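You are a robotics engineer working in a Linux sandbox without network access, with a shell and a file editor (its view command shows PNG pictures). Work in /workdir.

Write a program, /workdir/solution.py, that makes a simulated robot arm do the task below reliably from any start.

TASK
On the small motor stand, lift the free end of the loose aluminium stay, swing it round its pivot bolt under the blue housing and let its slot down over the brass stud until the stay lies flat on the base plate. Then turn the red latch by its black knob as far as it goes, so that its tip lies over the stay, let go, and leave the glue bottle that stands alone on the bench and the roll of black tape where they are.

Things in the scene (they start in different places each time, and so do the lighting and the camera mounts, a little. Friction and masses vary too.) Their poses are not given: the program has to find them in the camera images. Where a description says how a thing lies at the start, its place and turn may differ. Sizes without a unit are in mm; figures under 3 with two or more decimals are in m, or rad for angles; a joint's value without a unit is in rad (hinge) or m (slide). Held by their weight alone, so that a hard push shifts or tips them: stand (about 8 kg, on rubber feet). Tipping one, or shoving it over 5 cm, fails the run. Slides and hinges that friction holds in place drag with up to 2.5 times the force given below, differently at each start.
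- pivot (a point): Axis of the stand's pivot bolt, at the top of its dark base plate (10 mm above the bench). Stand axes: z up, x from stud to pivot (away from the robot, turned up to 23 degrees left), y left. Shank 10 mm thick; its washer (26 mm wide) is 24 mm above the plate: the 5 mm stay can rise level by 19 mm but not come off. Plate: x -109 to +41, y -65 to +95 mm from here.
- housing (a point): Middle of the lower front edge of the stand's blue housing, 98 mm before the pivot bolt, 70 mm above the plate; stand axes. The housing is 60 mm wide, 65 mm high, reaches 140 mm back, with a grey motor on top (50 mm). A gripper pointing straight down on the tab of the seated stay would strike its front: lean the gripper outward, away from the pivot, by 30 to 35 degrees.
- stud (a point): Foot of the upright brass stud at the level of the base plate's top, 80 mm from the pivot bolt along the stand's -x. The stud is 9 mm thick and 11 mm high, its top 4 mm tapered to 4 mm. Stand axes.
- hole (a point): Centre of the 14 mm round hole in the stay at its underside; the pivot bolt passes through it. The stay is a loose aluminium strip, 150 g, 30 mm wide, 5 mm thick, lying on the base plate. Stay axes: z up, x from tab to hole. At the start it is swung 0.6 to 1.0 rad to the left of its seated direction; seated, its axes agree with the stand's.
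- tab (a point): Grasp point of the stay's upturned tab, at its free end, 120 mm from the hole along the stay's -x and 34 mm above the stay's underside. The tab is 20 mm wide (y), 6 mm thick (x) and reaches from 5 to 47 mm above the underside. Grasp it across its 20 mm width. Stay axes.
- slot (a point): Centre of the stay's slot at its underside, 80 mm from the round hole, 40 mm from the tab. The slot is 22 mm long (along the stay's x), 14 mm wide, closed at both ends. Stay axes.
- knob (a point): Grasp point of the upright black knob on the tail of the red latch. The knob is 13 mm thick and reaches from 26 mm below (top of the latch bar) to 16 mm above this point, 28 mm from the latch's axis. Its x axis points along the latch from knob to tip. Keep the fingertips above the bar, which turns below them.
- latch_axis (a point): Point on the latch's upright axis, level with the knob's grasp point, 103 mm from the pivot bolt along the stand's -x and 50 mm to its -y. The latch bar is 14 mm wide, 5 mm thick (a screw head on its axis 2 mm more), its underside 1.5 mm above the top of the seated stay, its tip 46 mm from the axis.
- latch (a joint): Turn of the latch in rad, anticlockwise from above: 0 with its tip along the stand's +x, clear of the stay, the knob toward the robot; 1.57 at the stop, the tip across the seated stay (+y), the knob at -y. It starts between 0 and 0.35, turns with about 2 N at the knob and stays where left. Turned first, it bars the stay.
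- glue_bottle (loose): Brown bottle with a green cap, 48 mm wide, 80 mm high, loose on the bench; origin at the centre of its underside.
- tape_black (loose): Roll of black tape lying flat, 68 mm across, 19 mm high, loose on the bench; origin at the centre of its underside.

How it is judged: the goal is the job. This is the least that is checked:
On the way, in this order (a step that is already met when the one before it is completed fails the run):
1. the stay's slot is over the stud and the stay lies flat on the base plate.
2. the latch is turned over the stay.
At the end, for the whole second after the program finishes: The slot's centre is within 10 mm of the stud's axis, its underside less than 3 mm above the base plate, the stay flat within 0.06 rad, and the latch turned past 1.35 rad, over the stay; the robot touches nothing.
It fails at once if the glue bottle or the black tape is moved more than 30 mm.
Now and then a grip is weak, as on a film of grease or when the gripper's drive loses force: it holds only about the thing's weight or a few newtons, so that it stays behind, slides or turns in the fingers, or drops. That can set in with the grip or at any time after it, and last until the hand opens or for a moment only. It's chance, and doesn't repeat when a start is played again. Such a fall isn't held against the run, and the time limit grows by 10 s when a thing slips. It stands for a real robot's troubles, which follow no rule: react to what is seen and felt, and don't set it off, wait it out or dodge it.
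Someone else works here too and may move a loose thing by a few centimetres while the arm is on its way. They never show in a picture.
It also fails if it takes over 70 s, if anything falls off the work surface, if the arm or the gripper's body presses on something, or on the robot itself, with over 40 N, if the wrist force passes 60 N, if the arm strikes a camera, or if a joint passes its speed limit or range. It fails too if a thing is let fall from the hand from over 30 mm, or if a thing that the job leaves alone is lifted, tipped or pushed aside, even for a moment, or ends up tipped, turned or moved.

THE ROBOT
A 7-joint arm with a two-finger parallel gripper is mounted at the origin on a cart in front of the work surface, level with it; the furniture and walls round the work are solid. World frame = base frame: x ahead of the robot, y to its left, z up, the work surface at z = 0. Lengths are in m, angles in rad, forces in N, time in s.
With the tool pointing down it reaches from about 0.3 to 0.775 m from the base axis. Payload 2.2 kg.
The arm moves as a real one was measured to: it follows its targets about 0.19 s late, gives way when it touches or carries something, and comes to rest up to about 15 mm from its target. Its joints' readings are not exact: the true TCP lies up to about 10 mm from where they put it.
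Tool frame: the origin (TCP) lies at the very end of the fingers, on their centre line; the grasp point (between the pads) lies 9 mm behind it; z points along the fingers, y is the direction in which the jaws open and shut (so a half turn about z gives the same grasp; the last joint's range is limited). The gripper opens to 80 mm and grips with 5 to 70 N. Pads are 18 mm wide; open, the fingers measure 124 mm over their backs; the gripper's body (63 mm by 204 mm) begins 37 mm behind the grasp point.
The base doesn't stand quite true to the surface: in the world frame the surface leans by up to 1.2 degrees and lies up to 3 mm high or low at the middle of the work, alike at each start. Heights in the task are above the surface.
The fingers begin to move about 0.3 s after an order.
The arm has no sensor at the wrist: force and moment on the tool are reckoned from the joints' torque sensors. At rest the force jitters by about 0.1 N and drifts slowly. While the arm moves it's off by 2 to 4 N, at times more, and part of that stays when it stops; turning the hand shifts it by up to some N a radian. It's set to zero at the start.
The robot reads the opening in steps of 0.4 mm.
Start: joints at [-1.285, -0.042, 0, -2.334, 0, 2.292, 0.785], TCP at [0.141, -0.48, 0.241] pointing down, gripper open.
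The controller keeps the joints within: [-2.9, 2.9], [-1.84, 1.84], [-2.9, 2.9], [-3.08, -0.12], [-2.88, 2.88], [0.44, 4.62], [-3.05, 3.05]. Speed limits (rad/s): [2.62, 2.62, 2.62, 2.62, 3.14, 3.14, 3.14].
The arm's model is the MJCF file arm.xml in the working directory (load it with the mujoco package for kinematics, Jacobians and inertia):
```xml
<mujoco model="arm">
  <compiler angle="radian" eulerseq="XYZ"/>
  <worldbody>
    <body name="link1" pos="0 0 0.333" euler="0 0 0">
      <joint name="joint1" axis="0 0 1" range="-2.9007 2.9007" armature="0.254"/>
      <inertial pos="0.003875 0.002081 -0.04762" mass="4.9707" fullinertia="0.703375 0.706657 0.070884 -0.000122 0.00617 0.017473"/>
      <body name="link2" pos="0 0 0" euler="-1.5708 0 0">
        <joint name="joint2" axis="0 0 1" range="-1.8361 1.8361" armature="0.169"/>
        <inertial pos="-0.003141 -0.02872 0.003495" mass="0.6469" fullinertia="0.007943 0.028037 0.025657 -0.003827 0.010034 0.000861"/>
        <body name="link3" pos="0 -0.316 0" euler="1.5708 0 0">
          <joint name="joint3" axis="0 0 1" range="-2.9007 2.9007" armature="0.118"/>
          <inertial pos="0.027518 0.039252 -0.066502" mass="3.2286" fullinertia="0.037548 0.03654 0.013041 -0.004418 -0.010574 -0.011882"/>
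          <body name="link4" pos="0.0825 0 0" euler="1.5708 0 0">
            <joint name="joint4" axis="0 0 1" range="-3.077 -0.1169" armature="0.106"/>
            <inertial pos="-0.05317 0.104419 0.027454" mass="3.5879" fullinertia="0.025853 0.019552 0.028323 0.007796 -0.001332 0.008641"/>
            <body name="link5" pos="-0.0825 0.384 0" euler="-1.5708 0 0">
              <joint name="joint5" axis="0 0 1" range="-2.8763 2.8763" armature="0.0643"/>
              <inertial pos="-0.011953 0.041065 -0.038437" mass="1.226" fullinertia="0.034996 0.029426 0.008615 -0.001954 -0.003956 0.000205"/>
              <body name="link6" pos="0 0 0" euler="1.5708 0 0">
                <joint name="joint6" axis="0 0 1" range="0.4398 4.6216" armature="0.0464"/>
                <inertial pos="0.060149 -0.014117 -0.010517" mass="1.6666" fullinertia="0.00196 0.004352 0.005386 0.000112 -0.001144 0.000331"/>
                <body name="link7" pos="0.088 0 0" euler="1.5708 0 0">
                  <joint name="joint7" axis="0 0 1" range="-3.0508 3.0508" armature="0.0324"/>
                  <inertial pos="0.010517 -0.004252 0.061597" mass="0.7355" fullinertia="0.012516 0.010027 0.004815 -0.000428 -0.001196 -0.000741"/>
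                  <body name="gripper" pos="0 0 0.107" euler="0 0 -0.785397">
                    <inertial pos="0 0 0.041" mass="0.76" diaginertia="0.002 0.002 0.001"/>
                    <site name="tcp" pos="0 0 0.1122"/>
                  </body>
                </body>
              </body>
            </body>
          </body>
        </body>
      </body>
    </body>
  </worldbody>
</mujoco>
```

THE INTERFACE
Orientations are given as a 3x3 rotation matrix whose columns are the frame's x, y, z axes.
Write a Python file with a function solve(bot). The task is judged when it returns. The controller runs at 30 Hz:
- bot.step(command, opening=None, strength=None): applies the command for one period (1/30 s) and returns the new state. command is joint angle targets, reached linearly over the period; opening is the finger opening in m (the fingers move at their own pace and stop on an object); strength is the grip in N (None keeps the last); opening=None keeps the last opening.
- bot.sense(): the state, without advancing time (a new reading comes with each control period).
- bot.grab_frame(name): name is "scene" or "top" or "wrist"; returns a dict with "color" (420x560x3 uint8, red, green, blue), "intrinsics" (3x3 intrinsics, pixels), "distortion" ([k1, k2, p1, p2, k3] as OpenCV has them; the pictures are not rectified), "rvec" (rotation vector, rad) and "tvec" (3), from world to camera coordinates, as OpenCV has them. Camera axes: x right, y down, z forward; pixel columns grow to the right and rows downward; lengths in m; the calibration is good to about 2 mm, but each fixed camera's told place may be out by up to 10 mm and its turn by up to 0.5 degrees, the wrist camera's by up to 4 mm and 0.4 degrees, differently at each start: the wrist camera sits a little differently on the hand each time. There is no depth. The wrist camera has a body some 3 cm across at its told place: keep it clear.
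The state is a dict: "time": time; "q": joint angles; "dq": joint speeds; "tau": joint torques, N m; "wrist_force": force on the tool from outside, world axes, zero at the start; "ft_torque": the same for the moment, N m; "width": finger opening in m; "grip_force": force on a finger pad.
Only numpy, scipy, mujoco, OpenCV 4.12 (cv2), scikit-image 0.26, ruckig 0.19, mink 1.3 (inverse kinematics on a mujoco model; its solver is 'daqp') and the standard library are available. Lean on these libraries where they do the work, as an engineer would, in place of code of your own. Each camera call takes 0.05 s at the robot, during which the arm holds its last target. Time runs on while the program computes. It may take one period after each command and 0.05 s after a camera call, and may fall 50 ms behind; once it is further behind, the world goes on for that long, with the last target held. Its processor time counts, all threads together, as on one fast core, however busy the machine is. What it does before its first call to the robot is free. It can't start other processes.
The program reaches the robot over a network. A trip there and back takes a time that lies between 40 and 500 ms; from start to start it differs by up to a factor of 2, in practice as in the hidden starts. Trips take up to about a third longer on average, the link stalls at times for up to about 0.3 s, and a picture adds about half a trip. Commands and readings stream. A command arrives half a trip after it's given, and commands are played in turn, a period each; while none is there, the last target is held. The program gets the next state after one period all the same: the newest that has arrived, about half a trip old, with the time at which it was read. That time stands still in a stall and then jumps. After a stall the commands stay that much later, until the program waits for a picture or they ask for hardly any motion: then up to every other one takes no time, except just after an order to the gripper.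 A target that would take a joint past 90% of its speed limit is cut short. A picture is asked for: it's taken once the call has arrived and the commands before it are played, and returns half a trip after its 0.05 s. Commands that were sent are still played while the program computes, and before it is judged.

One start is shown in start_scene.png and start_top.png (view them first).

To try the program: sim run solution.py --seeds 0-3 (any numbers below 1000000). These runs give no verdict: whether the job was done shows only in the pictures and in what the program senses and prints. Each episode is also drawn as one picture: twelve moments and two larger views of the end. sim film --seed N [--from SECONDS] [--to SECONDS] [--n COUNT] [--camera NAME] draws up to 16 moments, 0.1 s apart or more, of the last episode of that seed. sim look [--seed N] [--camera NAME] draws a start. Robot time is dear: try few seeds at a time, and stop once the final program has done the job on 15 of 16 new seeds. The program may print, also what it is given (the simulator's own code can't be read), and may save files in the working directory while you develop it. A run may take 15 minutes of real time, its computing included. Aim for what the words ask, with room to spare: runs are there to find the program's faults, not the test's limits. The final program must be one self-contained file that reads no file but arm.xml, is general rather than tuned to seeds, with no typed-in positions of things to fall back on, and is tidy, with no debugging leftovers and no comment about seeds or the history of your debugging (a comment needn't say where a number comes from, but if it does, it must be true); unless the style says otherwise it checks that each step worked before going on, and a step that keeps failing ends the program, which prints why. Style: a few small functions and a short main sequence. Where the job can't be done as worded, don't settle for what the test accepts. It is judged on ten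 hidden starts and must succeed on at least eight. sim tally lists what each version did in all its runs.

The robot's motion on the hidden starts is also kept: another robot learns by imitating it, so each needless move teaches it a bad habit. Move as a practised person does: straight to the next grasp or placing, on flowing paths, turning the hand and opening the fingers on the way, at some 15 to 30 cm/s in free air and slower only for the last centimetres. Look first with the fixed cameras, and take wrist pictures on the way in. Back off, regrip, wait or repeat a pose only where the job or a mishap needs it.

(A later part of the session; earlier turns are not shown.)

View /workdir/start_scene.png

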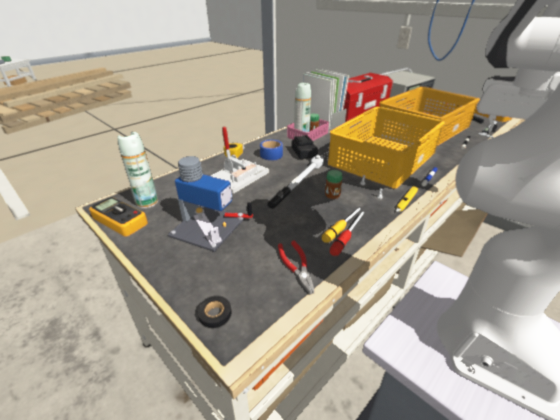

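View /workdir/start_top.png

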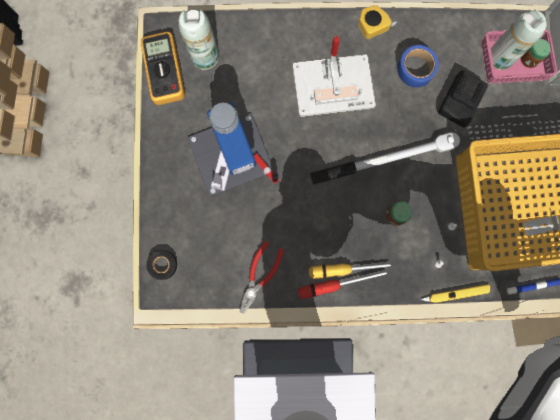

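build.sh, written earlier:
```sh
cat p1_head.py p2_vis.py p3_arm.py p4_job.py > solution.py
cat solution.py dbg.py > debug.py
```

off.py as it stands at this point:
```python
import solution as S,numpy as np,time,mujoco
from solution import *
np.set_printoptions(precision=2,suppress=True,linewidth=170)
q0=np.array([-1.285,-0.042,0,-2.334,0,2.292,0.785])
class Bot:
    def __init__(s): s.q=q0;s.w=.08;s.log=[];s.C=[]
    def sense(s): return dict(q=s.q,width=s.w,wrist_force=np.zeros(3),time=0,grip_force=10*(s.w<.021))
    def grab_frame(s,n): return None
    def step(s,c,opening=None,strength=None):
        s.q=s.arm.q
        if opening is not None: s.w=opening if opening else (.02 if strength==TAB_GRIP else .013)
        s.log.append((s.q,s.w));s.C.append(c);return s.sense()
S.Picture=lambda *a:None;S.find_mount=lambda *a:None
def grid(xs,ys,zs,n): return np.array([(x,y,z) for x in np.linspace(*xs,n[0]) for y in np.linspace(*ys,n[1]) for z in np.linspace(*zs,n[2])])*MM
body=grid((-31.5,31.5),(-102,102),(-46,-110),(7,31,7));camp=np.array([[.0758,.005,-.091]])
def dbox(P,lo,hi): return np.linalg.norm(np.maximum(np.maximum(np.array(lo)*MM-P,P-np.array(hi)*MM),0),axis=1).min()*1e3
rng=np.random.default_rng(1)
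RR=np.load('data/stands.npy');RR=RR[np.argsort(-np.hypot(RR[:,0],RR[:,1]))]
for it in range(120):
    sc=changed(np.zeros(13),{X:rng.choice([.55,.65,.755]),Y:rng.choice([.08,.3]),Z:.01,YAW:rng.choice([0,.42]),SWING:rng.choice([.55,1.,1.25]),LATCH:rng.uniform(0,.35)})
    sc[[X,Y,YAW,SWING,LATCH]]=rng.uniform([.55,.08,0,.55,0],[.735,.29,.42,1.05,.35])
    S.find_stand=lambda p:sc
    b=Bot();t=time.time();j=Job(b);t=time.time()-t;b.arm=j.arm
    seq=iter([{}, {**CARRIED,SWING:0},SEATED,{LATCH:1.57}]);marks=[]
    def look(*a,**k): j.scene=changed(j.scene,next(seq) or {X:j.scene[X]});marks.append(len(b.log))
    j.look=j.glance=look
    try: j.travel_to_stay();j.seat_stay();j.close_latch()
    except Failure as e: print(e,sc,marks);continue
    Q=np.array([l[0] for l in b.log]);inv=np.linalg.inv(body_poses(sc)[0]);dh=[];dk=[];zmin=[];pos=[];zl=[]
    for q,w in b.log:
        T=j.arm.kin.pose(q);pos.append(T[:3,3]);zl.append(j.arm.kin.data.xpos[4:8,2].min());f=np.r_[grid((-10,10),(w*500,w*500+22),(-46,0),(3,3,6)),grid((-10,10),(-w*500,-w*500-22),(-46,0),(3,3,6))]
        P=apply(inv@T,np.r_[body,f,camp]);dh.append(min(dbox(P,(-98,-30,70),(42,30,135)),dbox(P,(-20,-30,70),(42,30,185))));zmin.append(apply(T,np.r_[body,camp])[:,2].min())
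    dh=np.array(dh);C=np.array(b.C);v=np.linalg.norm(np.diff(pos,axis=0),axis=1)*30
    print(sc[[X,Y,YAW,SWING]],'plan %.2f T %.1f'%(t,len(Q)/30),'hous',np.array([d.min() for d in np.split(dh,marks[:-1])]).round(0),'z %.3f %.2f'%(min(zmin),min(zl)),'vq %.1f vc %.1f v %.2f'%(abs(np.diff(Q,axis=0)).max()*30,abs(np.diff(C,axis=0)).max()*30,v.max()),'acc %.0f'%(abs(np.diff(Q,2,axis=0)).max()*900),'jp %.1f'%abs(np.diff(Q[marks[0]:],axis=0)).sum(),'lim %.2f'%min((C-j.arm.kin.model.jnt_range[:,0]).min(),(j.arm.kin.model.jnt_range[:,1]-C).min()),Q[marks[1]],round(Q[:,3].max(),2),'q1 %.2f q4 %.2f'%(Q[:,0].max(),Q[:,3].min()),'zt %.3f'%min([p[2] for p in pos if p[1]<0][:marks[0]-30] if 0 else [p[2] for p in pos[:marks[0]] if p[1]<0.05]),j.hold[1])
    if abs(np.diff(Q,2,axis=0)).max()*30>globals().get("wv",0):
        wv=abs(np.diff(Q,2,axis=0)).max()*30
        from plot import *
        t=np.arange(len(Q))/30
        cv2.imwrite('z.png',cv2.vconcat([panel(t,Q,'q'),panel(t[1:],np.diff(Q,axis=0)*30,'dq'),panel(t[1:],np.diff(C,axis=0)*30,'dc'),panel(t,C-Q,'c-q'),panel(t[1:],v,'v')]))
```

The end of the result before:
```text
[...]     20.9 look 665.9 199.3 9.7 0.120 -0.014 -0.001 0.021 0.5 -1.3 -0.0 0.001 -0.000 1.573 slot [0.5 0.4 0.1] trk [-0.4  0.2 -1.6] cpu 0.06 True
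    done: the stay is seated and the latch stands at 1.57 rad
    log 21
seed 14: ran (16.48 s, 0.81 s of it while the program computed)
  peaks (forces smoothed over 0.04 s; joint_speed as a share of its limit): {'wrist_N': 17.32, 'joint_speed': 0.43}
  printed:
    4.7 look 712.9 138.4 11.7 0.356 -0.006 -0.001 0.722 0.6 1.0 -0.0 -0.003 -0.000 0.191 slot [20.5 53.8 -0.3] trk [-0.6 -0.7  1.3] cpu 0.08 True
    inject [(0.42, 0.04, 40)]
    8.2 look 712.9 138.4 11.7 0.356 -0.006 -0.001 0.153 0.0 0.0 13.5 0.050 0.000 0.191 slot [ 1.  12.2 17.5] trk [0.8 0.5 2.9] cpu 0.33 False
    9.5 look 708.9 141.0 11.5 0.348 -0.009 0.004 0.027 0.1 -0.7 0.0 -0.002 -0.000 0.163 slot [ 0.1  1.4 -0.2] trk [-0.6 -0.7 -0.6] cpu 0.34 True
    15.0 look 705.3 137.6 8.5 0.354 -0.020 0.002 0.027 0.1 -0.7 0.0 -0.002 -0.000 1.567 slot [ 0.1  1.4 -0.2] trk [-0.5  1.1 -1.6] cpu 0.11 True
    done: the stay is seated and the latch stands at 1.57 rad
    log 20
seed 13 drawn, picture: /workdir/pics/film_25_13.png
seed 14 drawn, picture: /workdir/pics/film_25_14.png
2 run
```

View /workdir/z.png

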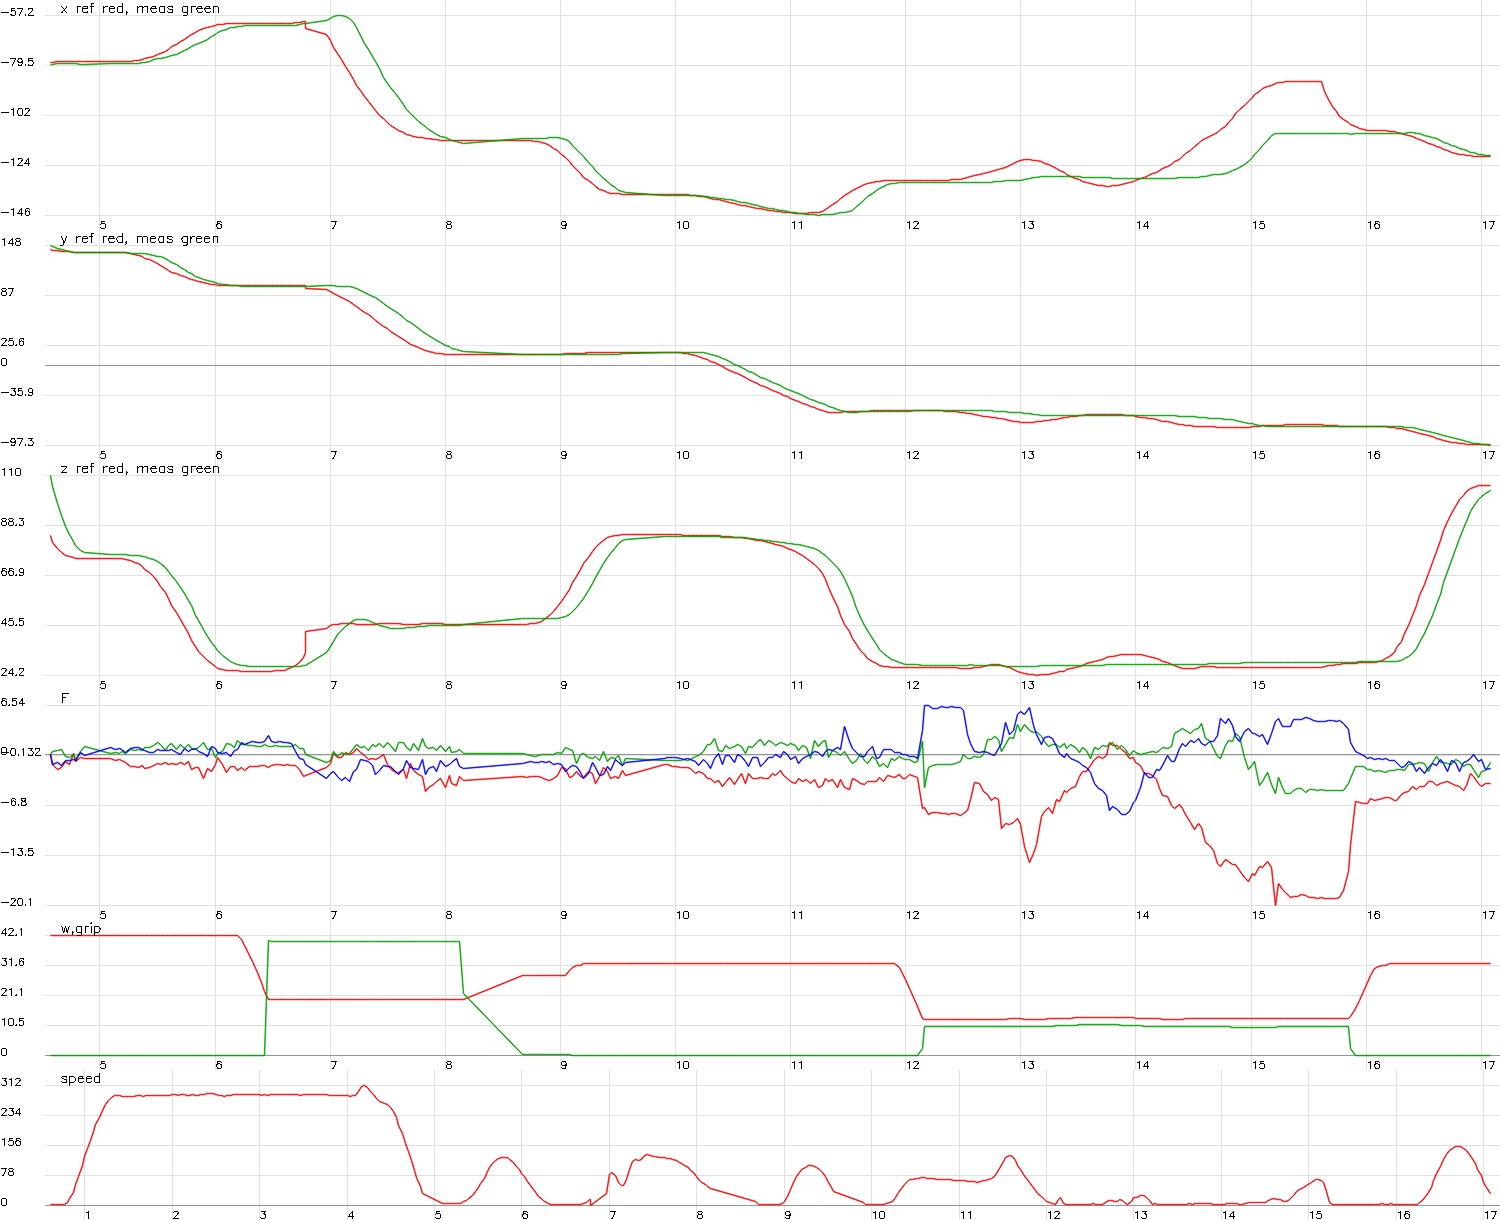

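```bash
cd /workdir; sh build.sh; sed -n '/^# A scene is/,/^Part =/p;/^def find_stand/,/^# -.*the job/p' solution.py; sim run solution.py --seeds 200-207
```

```text
# A scene is a vector: the stand's pose; the stay's swing to the left, the place of its
# hole relative to the pivot, its pitch (tab up) and roll; the latch's turn.
X, Y, Z, YAW, TILT_X, TILT_Y, SWING, HOLE_X, HOLE_Y, HOLE_Z, PITCH, ROLL, LATCH = range(13)
STAND, STAY, BAR = range(3)
RED, BLUE, BRASS, LIGHT, DARK, NONE = range(6)
PLATE_TOP = 10 * MM
HOUSING_TOP = np.array([-58, 0, 135]) * MM    # middle of what the motor leaves free
TAB = np.array([-120, 0, 34]) * MM
SLOT = np.array([-80, 0, 0]) * MM
KNOB = np.array([-28, 0, 37.5]) * MM
LATCH_AXIS = np.array([-103, -50, 0]) * MM
LATCH_STOP = 1.57

Part = namedtuple("Part", "body colour corners")
def find_stand(picture):
    """A first scene from the top camera, by trying the model at the large blue blobs."""
    blue = (picture.channels[BLUE] > 0.25).astype(np.uint8)
    _, _, stats, centres = cv2.connectedComponentsWithStats(cv2.erode(blue, np.ones((9, 9))))
    largest = 1 + np.argsort(-stats[1:, cv2.CC_STAT_AREA])[:2]
    spread = {X: 0.02, Y: 0.02, YAW: 0.1, LATCH: 0.2}
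    scenes = []
    for centre in centres[largest]:
        top = picture.at_height(centre, PLATE_TOP + HOUSING_TOP[2])
        for yaw in (0.03, 0.2, 0.37):
            x, y, z = top - apply(turn(z=yaw), HOUSING_TOP)
            scene = changed(np.zeros(LATCH + 1), {X: x, Y: y, Z: z, YAW: yaw, SWING: 0.8, LATCH: 0.2})
            scene = search_stand(picture, scene, 25 * MM, 2)
            scenes.append(refine(picture, scene, spread, (5, 3, 2), (STAND, BAR)))
    scene = max(scenes, key=lambda s: support(picture, s, STAND, BAR), default=None)
    if scene is None or support(picture, scene, STAND, BAR) < 0.5:
        raise Failure("the top camera does not show the stand")
    swings = [changed(scene, {SWING: swing}) for swing in np.arange(0.5, 1.15, 0.05)]
    return max(swings, key=lambda s: support(picture, s, STAY, reach=1.5))


def locate(picture, scene, doubt, stays):
    """Fit the scene to a wrist picture; None if no fit is convincing.

    The stand lies within `doubt` of its place in `scene`. `stays` lists the stay's likely
    poses; with None the stay is taken to be where it was.
    """
    spread = {X: doubt, Y: doubt, Z: doubt, YAW: 0.03, TILT_X: 0.01, TILT_Y: 0.01, LATCH: 0.2}
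    if doubt < 10 * MM:
        scene = find_body(picture, scene, BAR, [{}], (12, 6))
    scene = search_stand(picture, scene, doubt, 4)
    scene = find_body(picture, scene, BAR, [{}], (8, 5))
    scene = refine(picture, scene, spread, (8, 5, 3), (STAND, BAR))
    if stays is not None:
        scene = find_body(picture, scene, STAY, stays, (10, 5, 3))
        scene = refine(picture, scene, {**spread, **play(STAY, scene)}, (3, 2))
        if support(picture, scene, STAY) < 0.4:
            return None
    return scene if support(picture, scene, STAND, BAR) > 0.7 else None


# ---------------------------------------------------------------- the arm

PERIOD = 1 / 30
FINGER_DELAY = 0.3

# The arm's give, fitted to recorded motion: springs and dampers in the joints and at the
# flange, friction in the joints, and a weight on the hand that the controller leaves out.
JOINT_SPRING = np.diag([31, 25, 35, 20, 16, 19, 8.5])
JOINT_DAMPER = np.diag([4.7, 5.4, 4.8, 4.9, 1.9, 2.2, 1.2])
FLANGE_SPRING = np.diag([365] * 3 + [11] * 3)
FLANGE_DAMPER = np.diag([39] * 3 + [1.6] * 3)
FRICTION = np.array([0.7, 0.9, 0.64, 0.62, 0.42, 0.55, 0.25])
HAND_WEIGHT, HAND_WEIGHT_AT = 2.1, np.array([-50, -60, -70]) * MM
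FLANGE = np.array([0, 0, -112.2]) * MM

EFFORT = np.array([1.5, 1.5, 1.5, 1.5, 0.7, 0.7, 0.5])    # cost of moving each joint

# First guesses for the postures at the job's start and end: forearm rolled, or elbow out.
POSTURE_GUESSES = [([0.1, 0.6, 0.3, -2.1, -1.4, 2.4, 0.0], [0.2, 0.8, -0.2, -1.7, -2.4, 3.8, -1.0]),
                   ([1.3, 0.8, -0.8, -2.3, -0.4, 3.0, -0.7], [0.7, 1.1, -1.0, -1.9, -1.4, 4.2, -1.5])]


class Kinematics:
    def __init__(self):
        self.model = mujoco.MjModel.from_xml_path("arm.xml")
        self.data = mujoco.MjData(self.model)

    def pose(self, q):
        self.data.qpos[:] = q
        mujoco.mj_kinematics(self.model, self.data)
        pose = shift(*self.data.site_xpos[0])
        pose[:3, :3] = self.data.site_xmat[0].reshape(3, 3)
        return pose

    def jacobian(self, q, point=np.zeros(3)):
        """The Jacobian of a point given in tool axes."""
        point = apply(self.pose(q), point)
        mujoco.mj_comPos(self.model, self.data)
        jacobian = np.zeros((6, 7))
        mujoco.mj_jac(self.model, self.data, jacobian[:3], jacobian[3:], point, self.model.site_bodyid[0])
        return jacobian

    def inertial_torque(self, q, ddq):
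        self.data.qpos[:] = q
        mujoco.mj_fwdPosition(self.model, self.data)
        torque = np.zeros(7)
        mujoco.mj_mulM(self.model, self.data, torque, ddq)
        return torque

    def follow(self, poses, guess, start, tie=1.0, pull=0.0, loose=False):
        """Joint angles for a run of tool poses, and the cost of the joints' motion.

        The wrist passes close to its singularity in this job, so the poses are solved
        together, for the least and smoothest motion. The first is tied to `start`, and
        the last is pulled toward its guess. If `loose`, the hand may turn a little out of
        line on the way.
        """
        poses, joints, count = np.array(poses), np.array(guess), len(poses)
        chain = np.eye(count + 1)
        steps = np.diff(chain, axis=0) * np.r_[tie, np.ones(count - 1)][:, None]
        rows = np.r_[steps, 2 * np.diff(chain[1:], 2, axis=0), pull * chain[-1:]]
        goal = np.outer(np.arange(len(rows)) == len(rows) - 1, pull * joints[-1])
        motion = np.kron(rows[:, 1:], np.diag(EFFORT))
        curvature = motion.T @ motion
        weight = np.tile([300] * 3 + [60] * 3, (count, 1))
        if loose:
            weight[:-1, 3:] = 3
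        for damping in np.geomspace(0.03, 300, 40):
            reached = np.array([self.pose(q) for q in joints])
            miss = np.c_[reached[:, :3, 3] - poses[:, :3, 3], rotation_between(poses, reached)]
            reach = weight.reshape(-1, 1) * block_diag(*map(self.jacobian, joints))
            moved = ((rows @ np.r_[[start], joints] - goal) * EFFORT).ravel()
            excess = (joints - joints.clip(*(self.model.jnt_range + [0.3, -0.3]).T)).ravel()
            step = np.linalg.solve(reach.T @ reach + curvature + np.diag(damping + 10 * (excess != 0)),
                                   reach.T @ (miss * weight).ravel() + motion.T @ moved + 10 * excess)
            largest = np.abs(step).max()
            if largest < 0.01 and np.abs(miss[:, :3]).max() < 0.3 * MM:
                break
            joints -= step.reshape(-1, 7) * min(1, 0.25 / largest)
        if np.abs(miss[:, :3]).max() > 5 * MM or np.abs(excess).max() > 0.25:
            return joints, np.inf
        return joints, moved @ moved


class Arm:
    """Smooth tool paths, with targets that make up for the arm's lag, friction and sag."""

    def __init__(self, bot):
        self.kin = Kinematics()
        self.bot = bot
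        self.state = bot.sense()
        self.q = np.array(self.state["q"])
        self.sliding = np.zeros(7)
        self.lead = np.zeros(7)
        self.payload = 0.0

    def target_pose(self):
        return self.kin.pose(self.q)

    def measured_pose(self):
        return self.kin.pose(self.state["q"])

    def step(self, q, dq=np.zeros(7), ddq=np.zeros(7), opening=None, strength=None):
        self.sliding = (self.sliding + ((q - self.q) / 0.003).clip(-0.5, 0.5)).clip(-1, 1)
        self.q = q
        flange = self.kin.jacobian(q, FLANGE)
        spring = JOINT_SPRING + flange.T @ FLANGE_SPRING @ flange
        damper = JOINT_DAMPER + flange.T @ FLANGE_DAMPER @ flange
        torque = (self.kin.inertial_torque(q, ddq) + damper @ dq + FRICTION * self.sliding
                  + HAND_WEIGHT * self.kin.jacobian(q, HAND_WEIGHT_AT)[2]
                  + self.payload * self.kin.jacobian(q)[2])
        self.lead += (np.linalg.solve(spring, torque) - self.lead).clip(-0.04, 0.04)
        self.state = self.bot.step(q + self.lead, opening, strength)

    def joint_path(self, route, posture, loose):
        """A joint spline from here through a route of tool poses, ending near `posture`."""
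        poses = np.array([self.target_pose()] + route)
        knots = path_length(poses, np.zeros((len(poses), 7)))
        positions = CubicSpline(knots, poses[:, :3, 3], bc_type="natural")
        rotations = RotationSpline(knots, Rotation.from_matrix(poses[:, :3, :3]))
        along = np.linspace(0, knots[-1], 12)
        poses = np.tile(np.eye(4), (len(along), 1, 1))
        poses[:, :3, 3], poses[:, :3, :3] = positions(along), rotations(along).as_matrix()
        guess = np.linspace(self.q, self.q if posture is None else posture, len(along))
        pull = 0 if posture is None else 0.3
        joints, cost = self.kin.follow(poses[1:], guess[1:], self.q, pull=pull, loose=loose)
        if np.isinf(cost):
            raise Failure("a pose of the hand is out of reach")
        joints = np.r_[[self.q], joints]
        return CubicSpline(path_length(poses, joints), joints, bc_type="natural")

    def move(self, route, speed, posture=None, force_limit=15, holding=None, orders=()):
        """Pass through a route of tool poses; False if it was cut short.

        That happens on meeting a force, or when the part of thickness `holding` is lost.
        `orders` are (seconds before arrival, opening, strength) for the fingers.
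        """
        path = self.joint_path(route, posture, loose=holding is None)
        profile = speed_profile(path.x[-1], speed)
        unloaded, orders = np.array(self.state["wrist_force"]), list(orders)
        for time in np.arange(PERIOD, profile.duration + PERIOD, PERIOD):
            (s,), (v,), (a,) = profile.at_time(min(time, profile.duration))
            due = orders and profile.duration - time <= orders[0][0]
            self.step(path(s), path(s, 1) * v, path(s, 1) * a + path(s, 2) * v * v,
                      *(orders.pop(0)[1:] if due else ()))
            if holding and not self.holds(holding):
                return False
            if np.linalg.norm(self.state["wrist_force"] - unloaded) > force_limit:
                for _ in range(10):
                    self.ease_off()
                return False
        return True

    def ease_off(self):
        """One period of giving way to whatever the hand is pressing on."""
        self.step(self.q + 0.2 * (self.state["q"] - self.q))

    def holds(self, thickness):
        return abs(self.state["width"] - thickness) < 3 * MM

    def await_grip(self, thickness):
        """Wait for the closing fingers to meet something; True if it is the part."""
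        for _ in range(45):
            gripped = self.holds(thickness) and self.state["grip_force"] > 4
            if gripped or self.state["width"] < thickness / 2:
                break
            self.step(self.q)
        self.step(self.q)
        return self.holds(thickness)

    def let_go(self, opening, pressing=False):
        """Open the fingers and wait until they are clear, easing off first if they press."""
        self.payload = 0.0
        for tick in range(45):
            if pressing and tick * PERIOD > FINGER_DELAY / 2:
                self.ease_off()
            else:
                self.step(self.q, opening=opening)
            if self.state["width"] > opening - 8 * MM:
                break


def rotation_between(first, second):
    return Rotation.from_matrix(second[:, :3, :3] @ first[:, :3, :3].transpose(0, 2, 1)).as_rotvec()


def path_length(poses, joints):
    """Running length of a path; a radian of the hand counts as 12 cm, one of a joint as 15."""
    travel = np.linalg.norm(np.diff(poses[:, :3, 3], axis=0), axis=1)
    turned = np.linalg.norm(rotation_between(poses[:-1], poses[1:]), axis=1)
    jointwise = np.abs(np.diff(joints, axis=0)).max(1)
    return np.r_[0, np.cumsum(np.linalg.norm([travel, 0.12 * turned, 0.15 * jointwise], 4, axis=0) + 1e-6)]


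def speed_profile(length, speed):
    request, profile = ruckig.InputParameter(1), ruckig.Trajectory(1)
    request.target_position = [length]
    request.max_velocity, request.max_acceleration, request.max_jerk = [speed], [2.2 * speed], [10 * speed]
    ruckig.Ruckig(1).calculate(request, profile)
    return profile


# ---------------------------------------------------------------- the job
seed 200: ran (17.57 s, 0.25 s of it while the program computed)
  peaks (forces smoothed over 0.04 s; joint_speed as a share of its limit): {'wrist_N': 14.01, 'joint_speed': 0.44}
  printed:
    done: the stay is seated and the latch stands at 1.57 rad
seed 201: ran (16.82 s, 0.26 s of it while the program computed)
  peaks (forces smoothed over 0.04 s; joint_speed as a share of its limit): {'wrist_N': 12.72, 'joint_speed': 0.49}
  printed:
    done: the stay is seated and the latch stands at 1.58 rad
seed 202: ran (17.12 s, 0.34 s of it while the program computed)
  peaks (forces smoothed over 0.04 s; joint_speed as a share of its limit): {'wrist_N': 14.34, 'joint_speed': 0.45}
  printed:
    done: the stay is seated and the latch stands at 1.57 rad
seed 203: ran (17.58 s, 0.29 s of it while the program computed)
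  peaks (forces smoothed over 0.04 s; joint_speed as a share of its limit): {'wrist_N': 14.09, 'joint_speed': 0.42}
  printed:
    done: the stay is seated and the latch stands at 1.57 rad
seed 204: ran (17.81 s, 0.38 s of it while the program computed)
  peaks (forces smoothed over 0.04 s; joint_speed as a share of its limit): {'wrist_N': 14.43, 'joint_speed': 0.32}
  printed:
    done: the stay is seated and the latch stands at 1.56 rad
seed 205: ran (17.72 s, 0.3 s of it while the program computed)
  peaks (forces smoothed over 0.04 s; joint_speed as a share of its limit): {'wrist_N': 14.94, 'joint_speed': 0.45}
  printed:
    done: the stay is seated and the latch stands at 1.57 rad
seed 206: ran (17.12 s, 0.33 s of it while the program computed)
  peaks (forces smoothed over 0.04 s; joint_speed as a share of its limit): {'wrist_N': 13.45, 'joint_speed': 0.46}
  printed:
    done: the stay is seated and the latch stands at 1.57 rad
seed 207: ran (17.67 s, 0.38 s of it while the program computed)
  peaks (forces smoothed over 0.04 s; joint_speed as a share of its limit): {'wrist_N': 16.36, 'joint_speed': 0.42}
  printed:
    done: the stay is seated and the latch stands at 1.58 rad
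seed 200 drawn, picture: /workdir/pics/film_33_200.png
seed 201 drawn, picture: /workdir/pics/film_33_201.png
seed 202 drawn, picture: /workdir/pics/film_33_202.png
seed 203 drawn, picture: /workdir/pics/film_33_203.png
seed 204 drawn, picture: /workdir/pics/film_33_204.png
seed 205 drawn, picture: /workdir/pics/film_33_205.png
seed 206 drawn, picture: /workdir/pics/film_33_206.png
seed 207 drawn, picture: /workdir/pics/film_33_207.png
8 run
```

```bash
cd /workdir; sim run solution.py --seeds 208-215 | grep -v drawn; python -c "
import cv2,glob
ims=[]
for s in range(200,216):
    im=cv2.imread(glob.glob(f'pics/film_*_{s}.png')[0]);h=im.shape[0];ims.append(cv2.hconcat([im[h-270:h-10,150:480],cv2.resize(im[h-400:h-80,720:1090],(300,260))]))
cv2.imwrite('z.png',cv2.vconcat([cv2.hconcat(ims[i:i+3]+[ims[0]*0]*(3-len(ims[i:i+3]))) for i in range(0,16,3)]))"; sim tally solution.py | tail -8
```

View /workdir/z.png

View /workdir/pics/film_33_207.png

```text
seed 208: ran (17.72 s, 0.28 s of it while the program computed)
  peaks (forces smoothed over 0.04 s; joint_speed as a share of its limit): {'wrist_N': 13.3, 'joint_speed': 0.42}
  printed:
    done: the stay is seated and the latch stands at 1.57 rad
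seed 209: ran (17.67 s, 0.28 s of it while the program computed)
  peaks (forces smoothed over 0.04 s; joint_speed as a share of its limit): {'wrist_N': 12.49, 'joint_speed': 0.44}
  printed:
    done: the stay is seated and the latch stands at 1.57 rad
seed 210: ran (18.05 s, 0.42 s of it while the program computed)
  peaks (forces smoothed over 0.04 s; joint_speed as a share of its limit): {'wrist_N': 12.99, 'joint_speed': 0.33}
  printed:
    done: the stay is seated and the latch stands at 1.56 rad
seed 211: ran (18.03 s, 0.33 s of it while the program computed)
  peaks (forces smoothed over 0.04 s; joint_speed as a share of its limit): {'wrist_N': 14.8, 'joint_speed': 0.43}
  printed:
    done: the stay is seated and the latch stands at 1.58 rad
seed 212: ran (17.01 s, 0.24 s of it while the program computed)
  peaks (forces smoothed over 0.04 s; joint_speed as a share of its limit): {'wrist_N': 15.51, 'joint_speed': 0.43}
  printed:
    done: the stay is seated and the latch stands at 1.57 rad
seed 213: ran (17.85 s, 0.23 s of it while the program computed)
  peaks (forces smoothed over 0.04 s; joint_speed as a share of its limit): {'wrist_N': 14.81, 'joint_speed': 0.45}
  printed:
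    done: the stay is seated and the latch stands at 1.57 rad
seed 214: ran (17.94 s, 0.33 s of it while the program computed)
  peaks (forces smoothed over 0.04 s; joint_speed as a share of its limit): {'wrist_N': 15.99, 'joint_speed': 0.42}
  printed:
    done: the stay is seated and the latch stands at 1.58 rad
seed 215: ran (25.47 s, 0.52 s of it while the program computed)
  peaks (forces smoothed over 0.04 s; joint_speed as a share of its limit): {'wrist_N': 14.04, 'joint_speed': 0.47}
  printed:
    the stay was missed, blocked or has slipped, and is not seated
    the stay was missed, blocked or has slipped, and is not seated
    done: the stay is seated and the latch stands at 1.57 rad
8 run
version 7, fb.py: 1 runs, on seeds 8; peak wrist force 15 N, highest fall 4 mm, largest shift of a thing to be left alone 0 mm
version 8, fc.py: 1 runs, on seeds 9; peak wrist force 16 N, highest fall 0 mm, largest shift of a thing to be left alone 0 mm
version 9, fa.py: 2 runs, on seeds 10-11; peak wrist force 15 N, highest fall 3 mm, largest shift of a thing to be left alone 0 mm
version 10, fa.py: 1 runs, on seeds 12; peak wrist force 14 N, highest fall 0 mm, largest shift of a thing to be left alone 0 mm
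version 11, fa.py: 2 runs, on seeds 12-13; peak wrist force 13 N, highest fall 4 mm, largest shift of a thing to be left alone 0 mm
version 12, fa.py: 2 runs, on seeds 12-13; peak wrist force 15 N, highest fall 2 mm, largest shift of a thing to be left alone 0 mm
version 13, fa.py: 2 runs, on seeds 13-14; peak wrist force 17 N, highest fall 1 mm, largest shift of a thing to be left alone 0 mm
version 14, solution.py as it stands: 16 runs, on seeds 200-215; peak wrist force 16 N, highest fall 7 mm, largest shift of a thing to be left alone 0 mm
```

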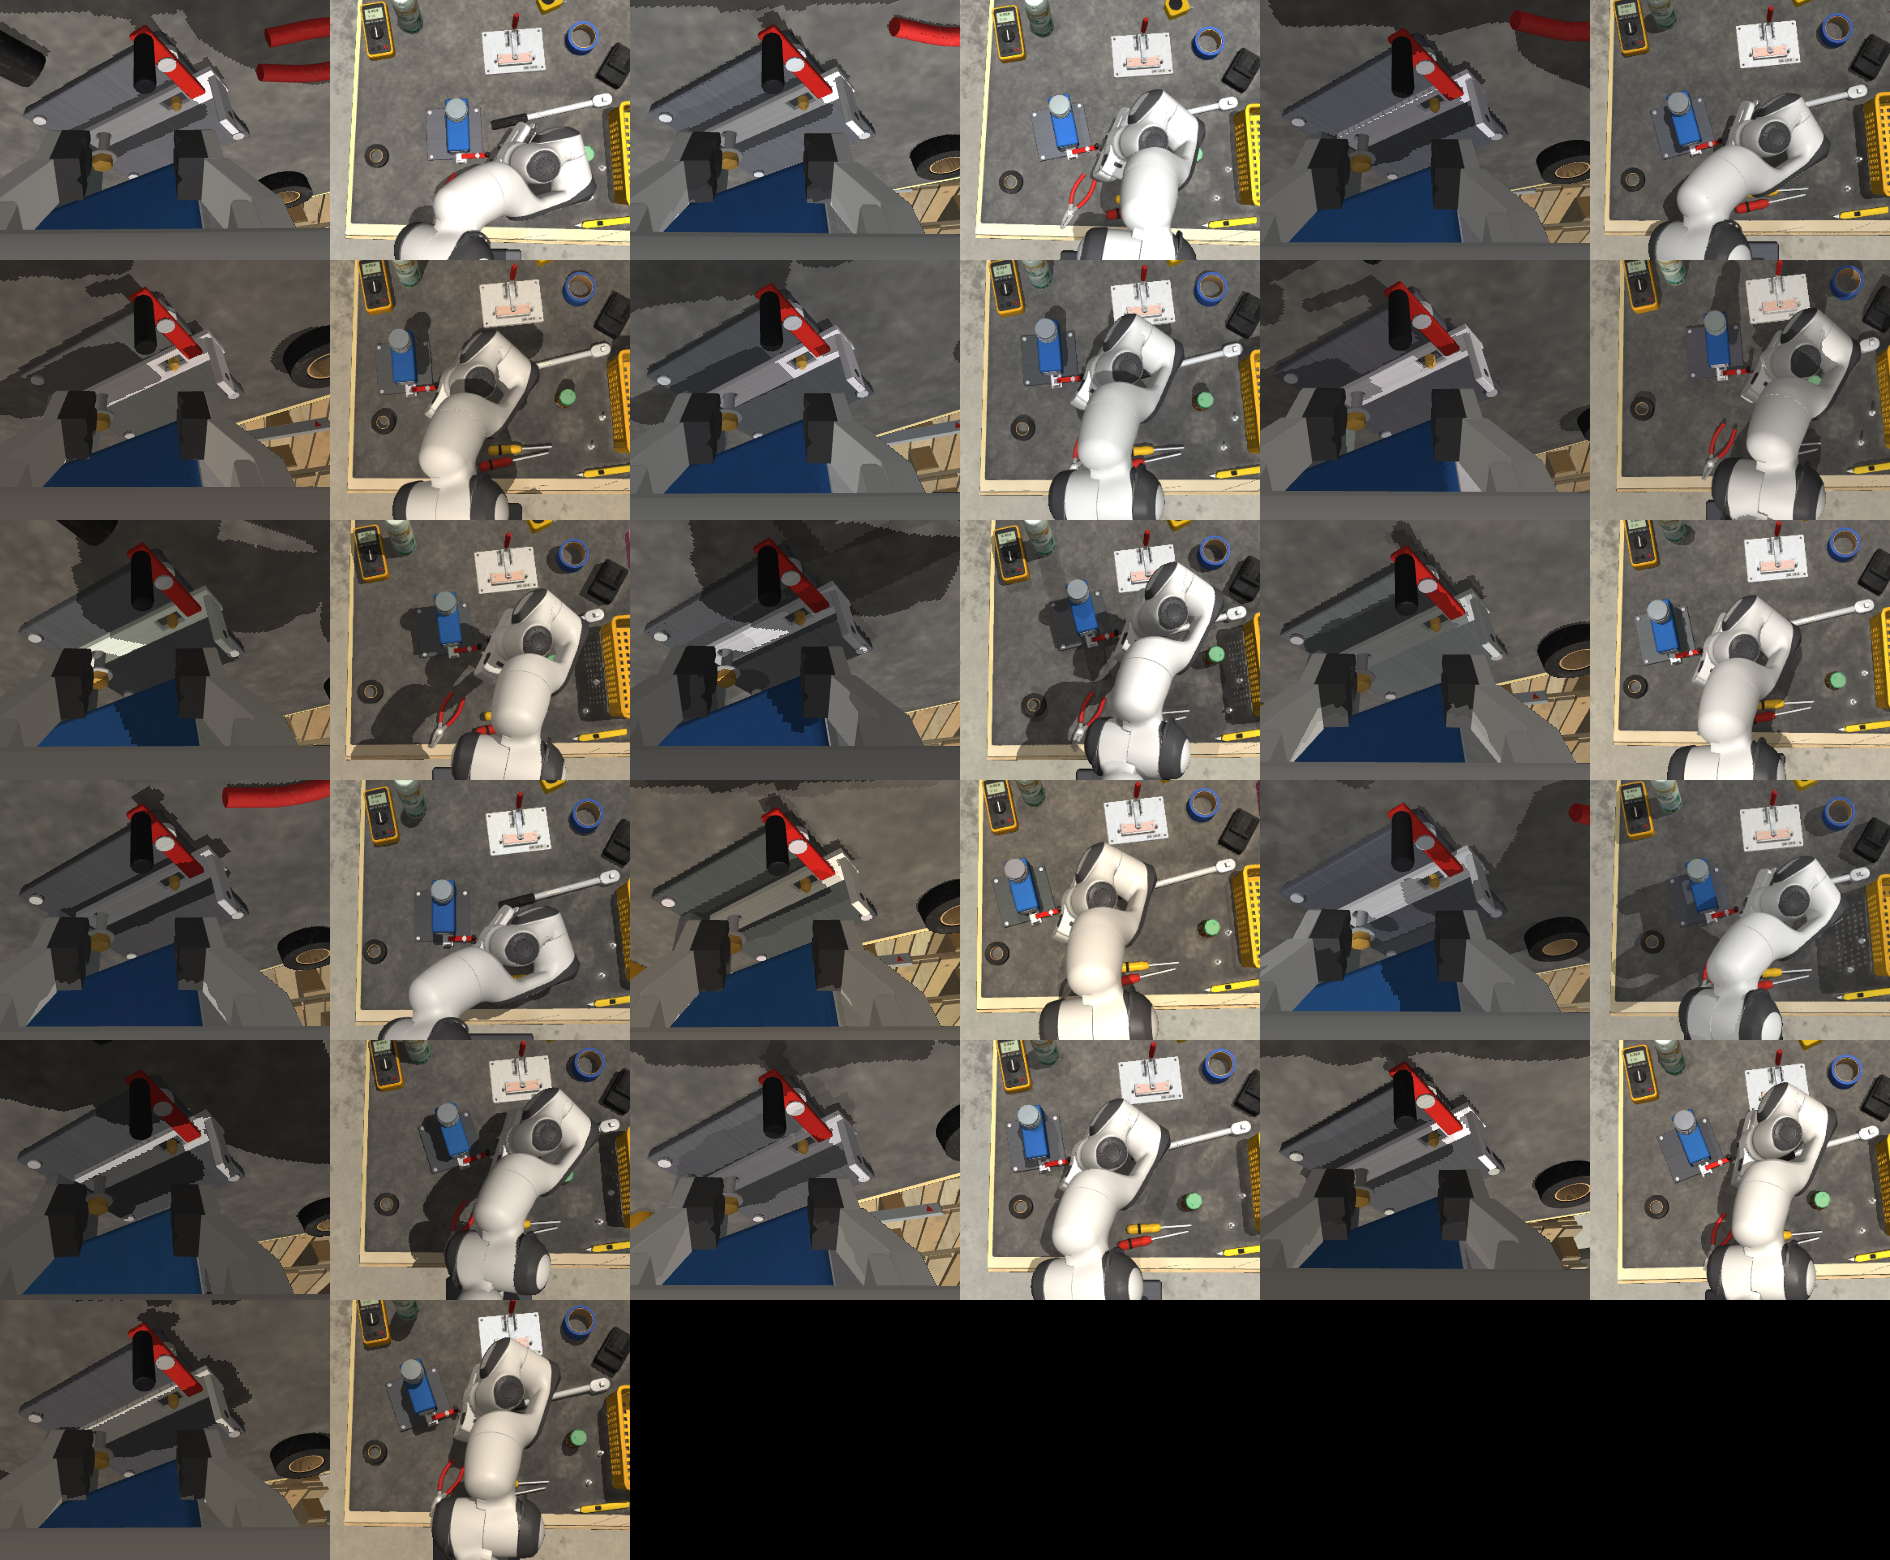

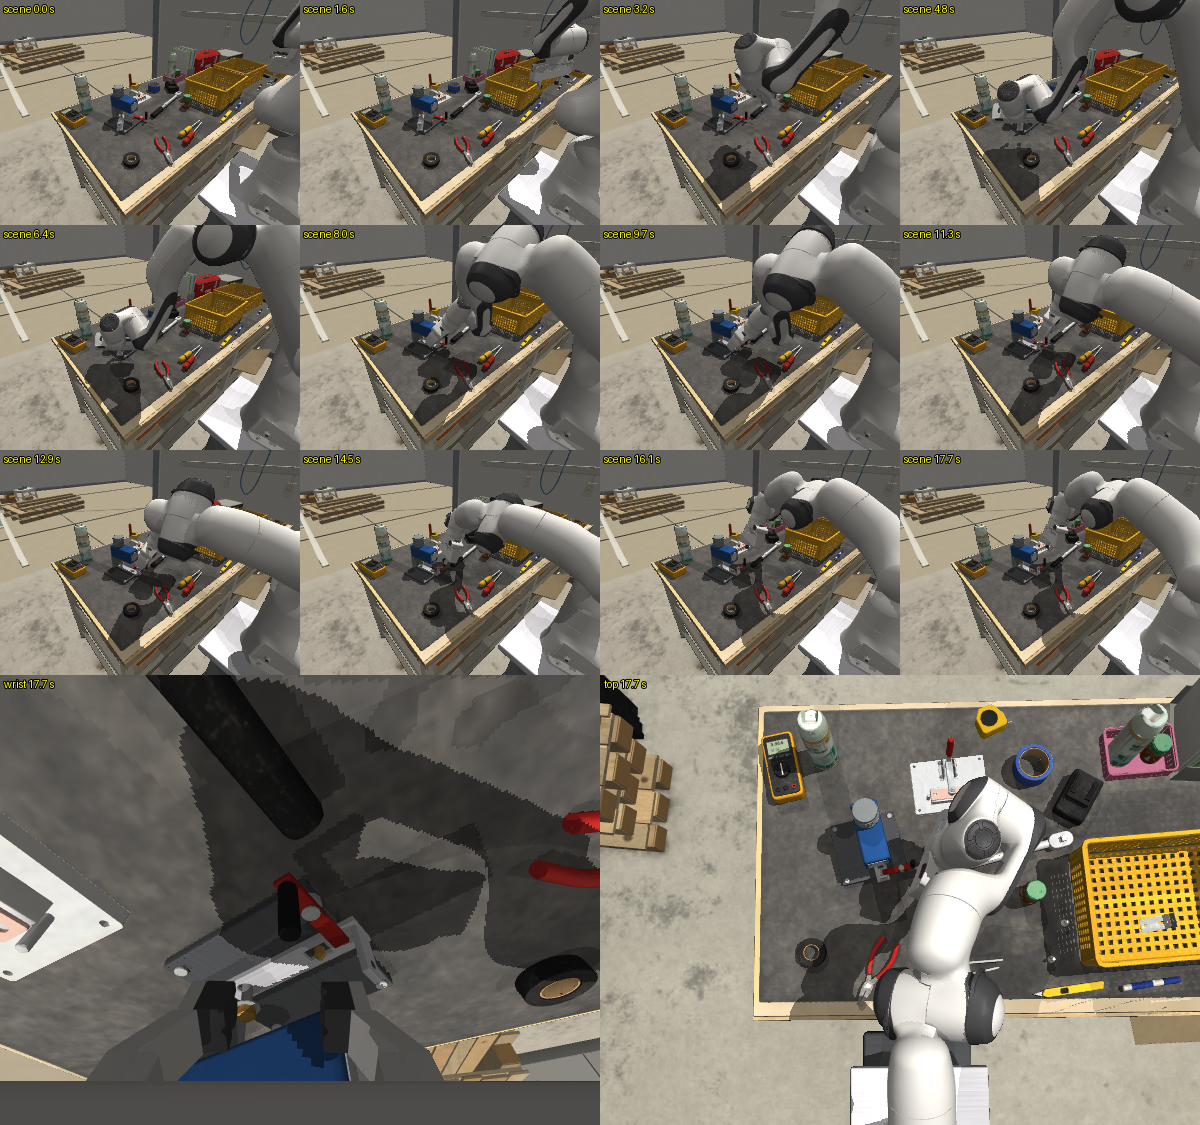

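```bash
cd /workdir; sim film --seed 215 --from 5.5 --to 15 --n 16 --camera wrist; sed -i "s/zl.append(j.arm.kin.data.xpos\[4:8,2\].min())/zl.append(np.linalg.norm(j.arm.kin.data.xpos[3:8]-[.03,.51,.54],axis=1).min())/" off.py; OMP_NUM_THREADS=1 python off.py | grep -o ' z [0-9.]* [0-9.]*' | sort -k3 -n | head -2; sim tally | head -8; cp $(ls -t pics/part_*_215.png | head -1) z.png
```

View /workdir/z.png

```text
picture: /workdir/pics/part_2_215.png
 z 0.054 0.23
 z 0.054 0.23
versions 1-2: 3 runs
version 3, debug.py: 2 runs, on seeds 0-1; peak wrist force 12 N, highest fall 4 mm, largest shift of a thing to be left alone 0 mm
version 4, debug.py: 4 runs, on seeds 0-3; peak wrist force 15 N, highest fall 0 mm, largest shift of a thing to be left alone 0 mm
version 5, debug.py: 4 runs, on seeds 2,4-6; peak wrist force 14 N, highest fall 0 mm, largest shift of a thing to be left alone 0 mm
version 6, fa.py: 1 runs, on seeds 7; peak wrist force 9 N, highest fall 5 mm, largest shift of a thing to be left alone 0 mm
version 7, fb.py: 1 runs, on seeds 8; peak wrist force 15 N, highest fall 4 mm, largest shift of a thing to be left alone 0 mm
version 8, fc.py: 1 runs, on seeds 9; peak wrist force 16 N, highest fall 0 mm, largest shift of a thing to be left alone 0 mm
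version 9, fa.py: 2 runs, on seeds 10-11; peak wrist force 15 N, highest fall 3 mm, largest shift of a thing to be left alone 0 mm
```

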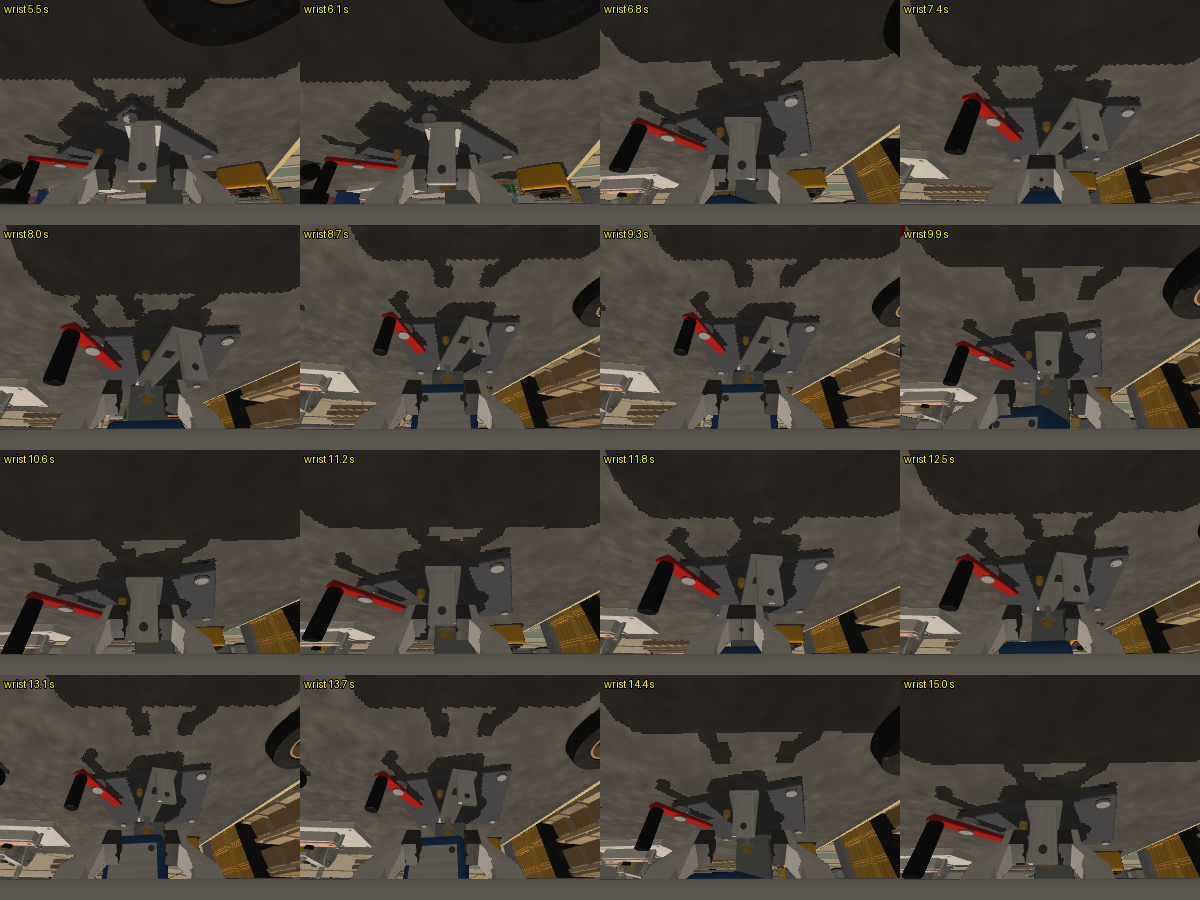

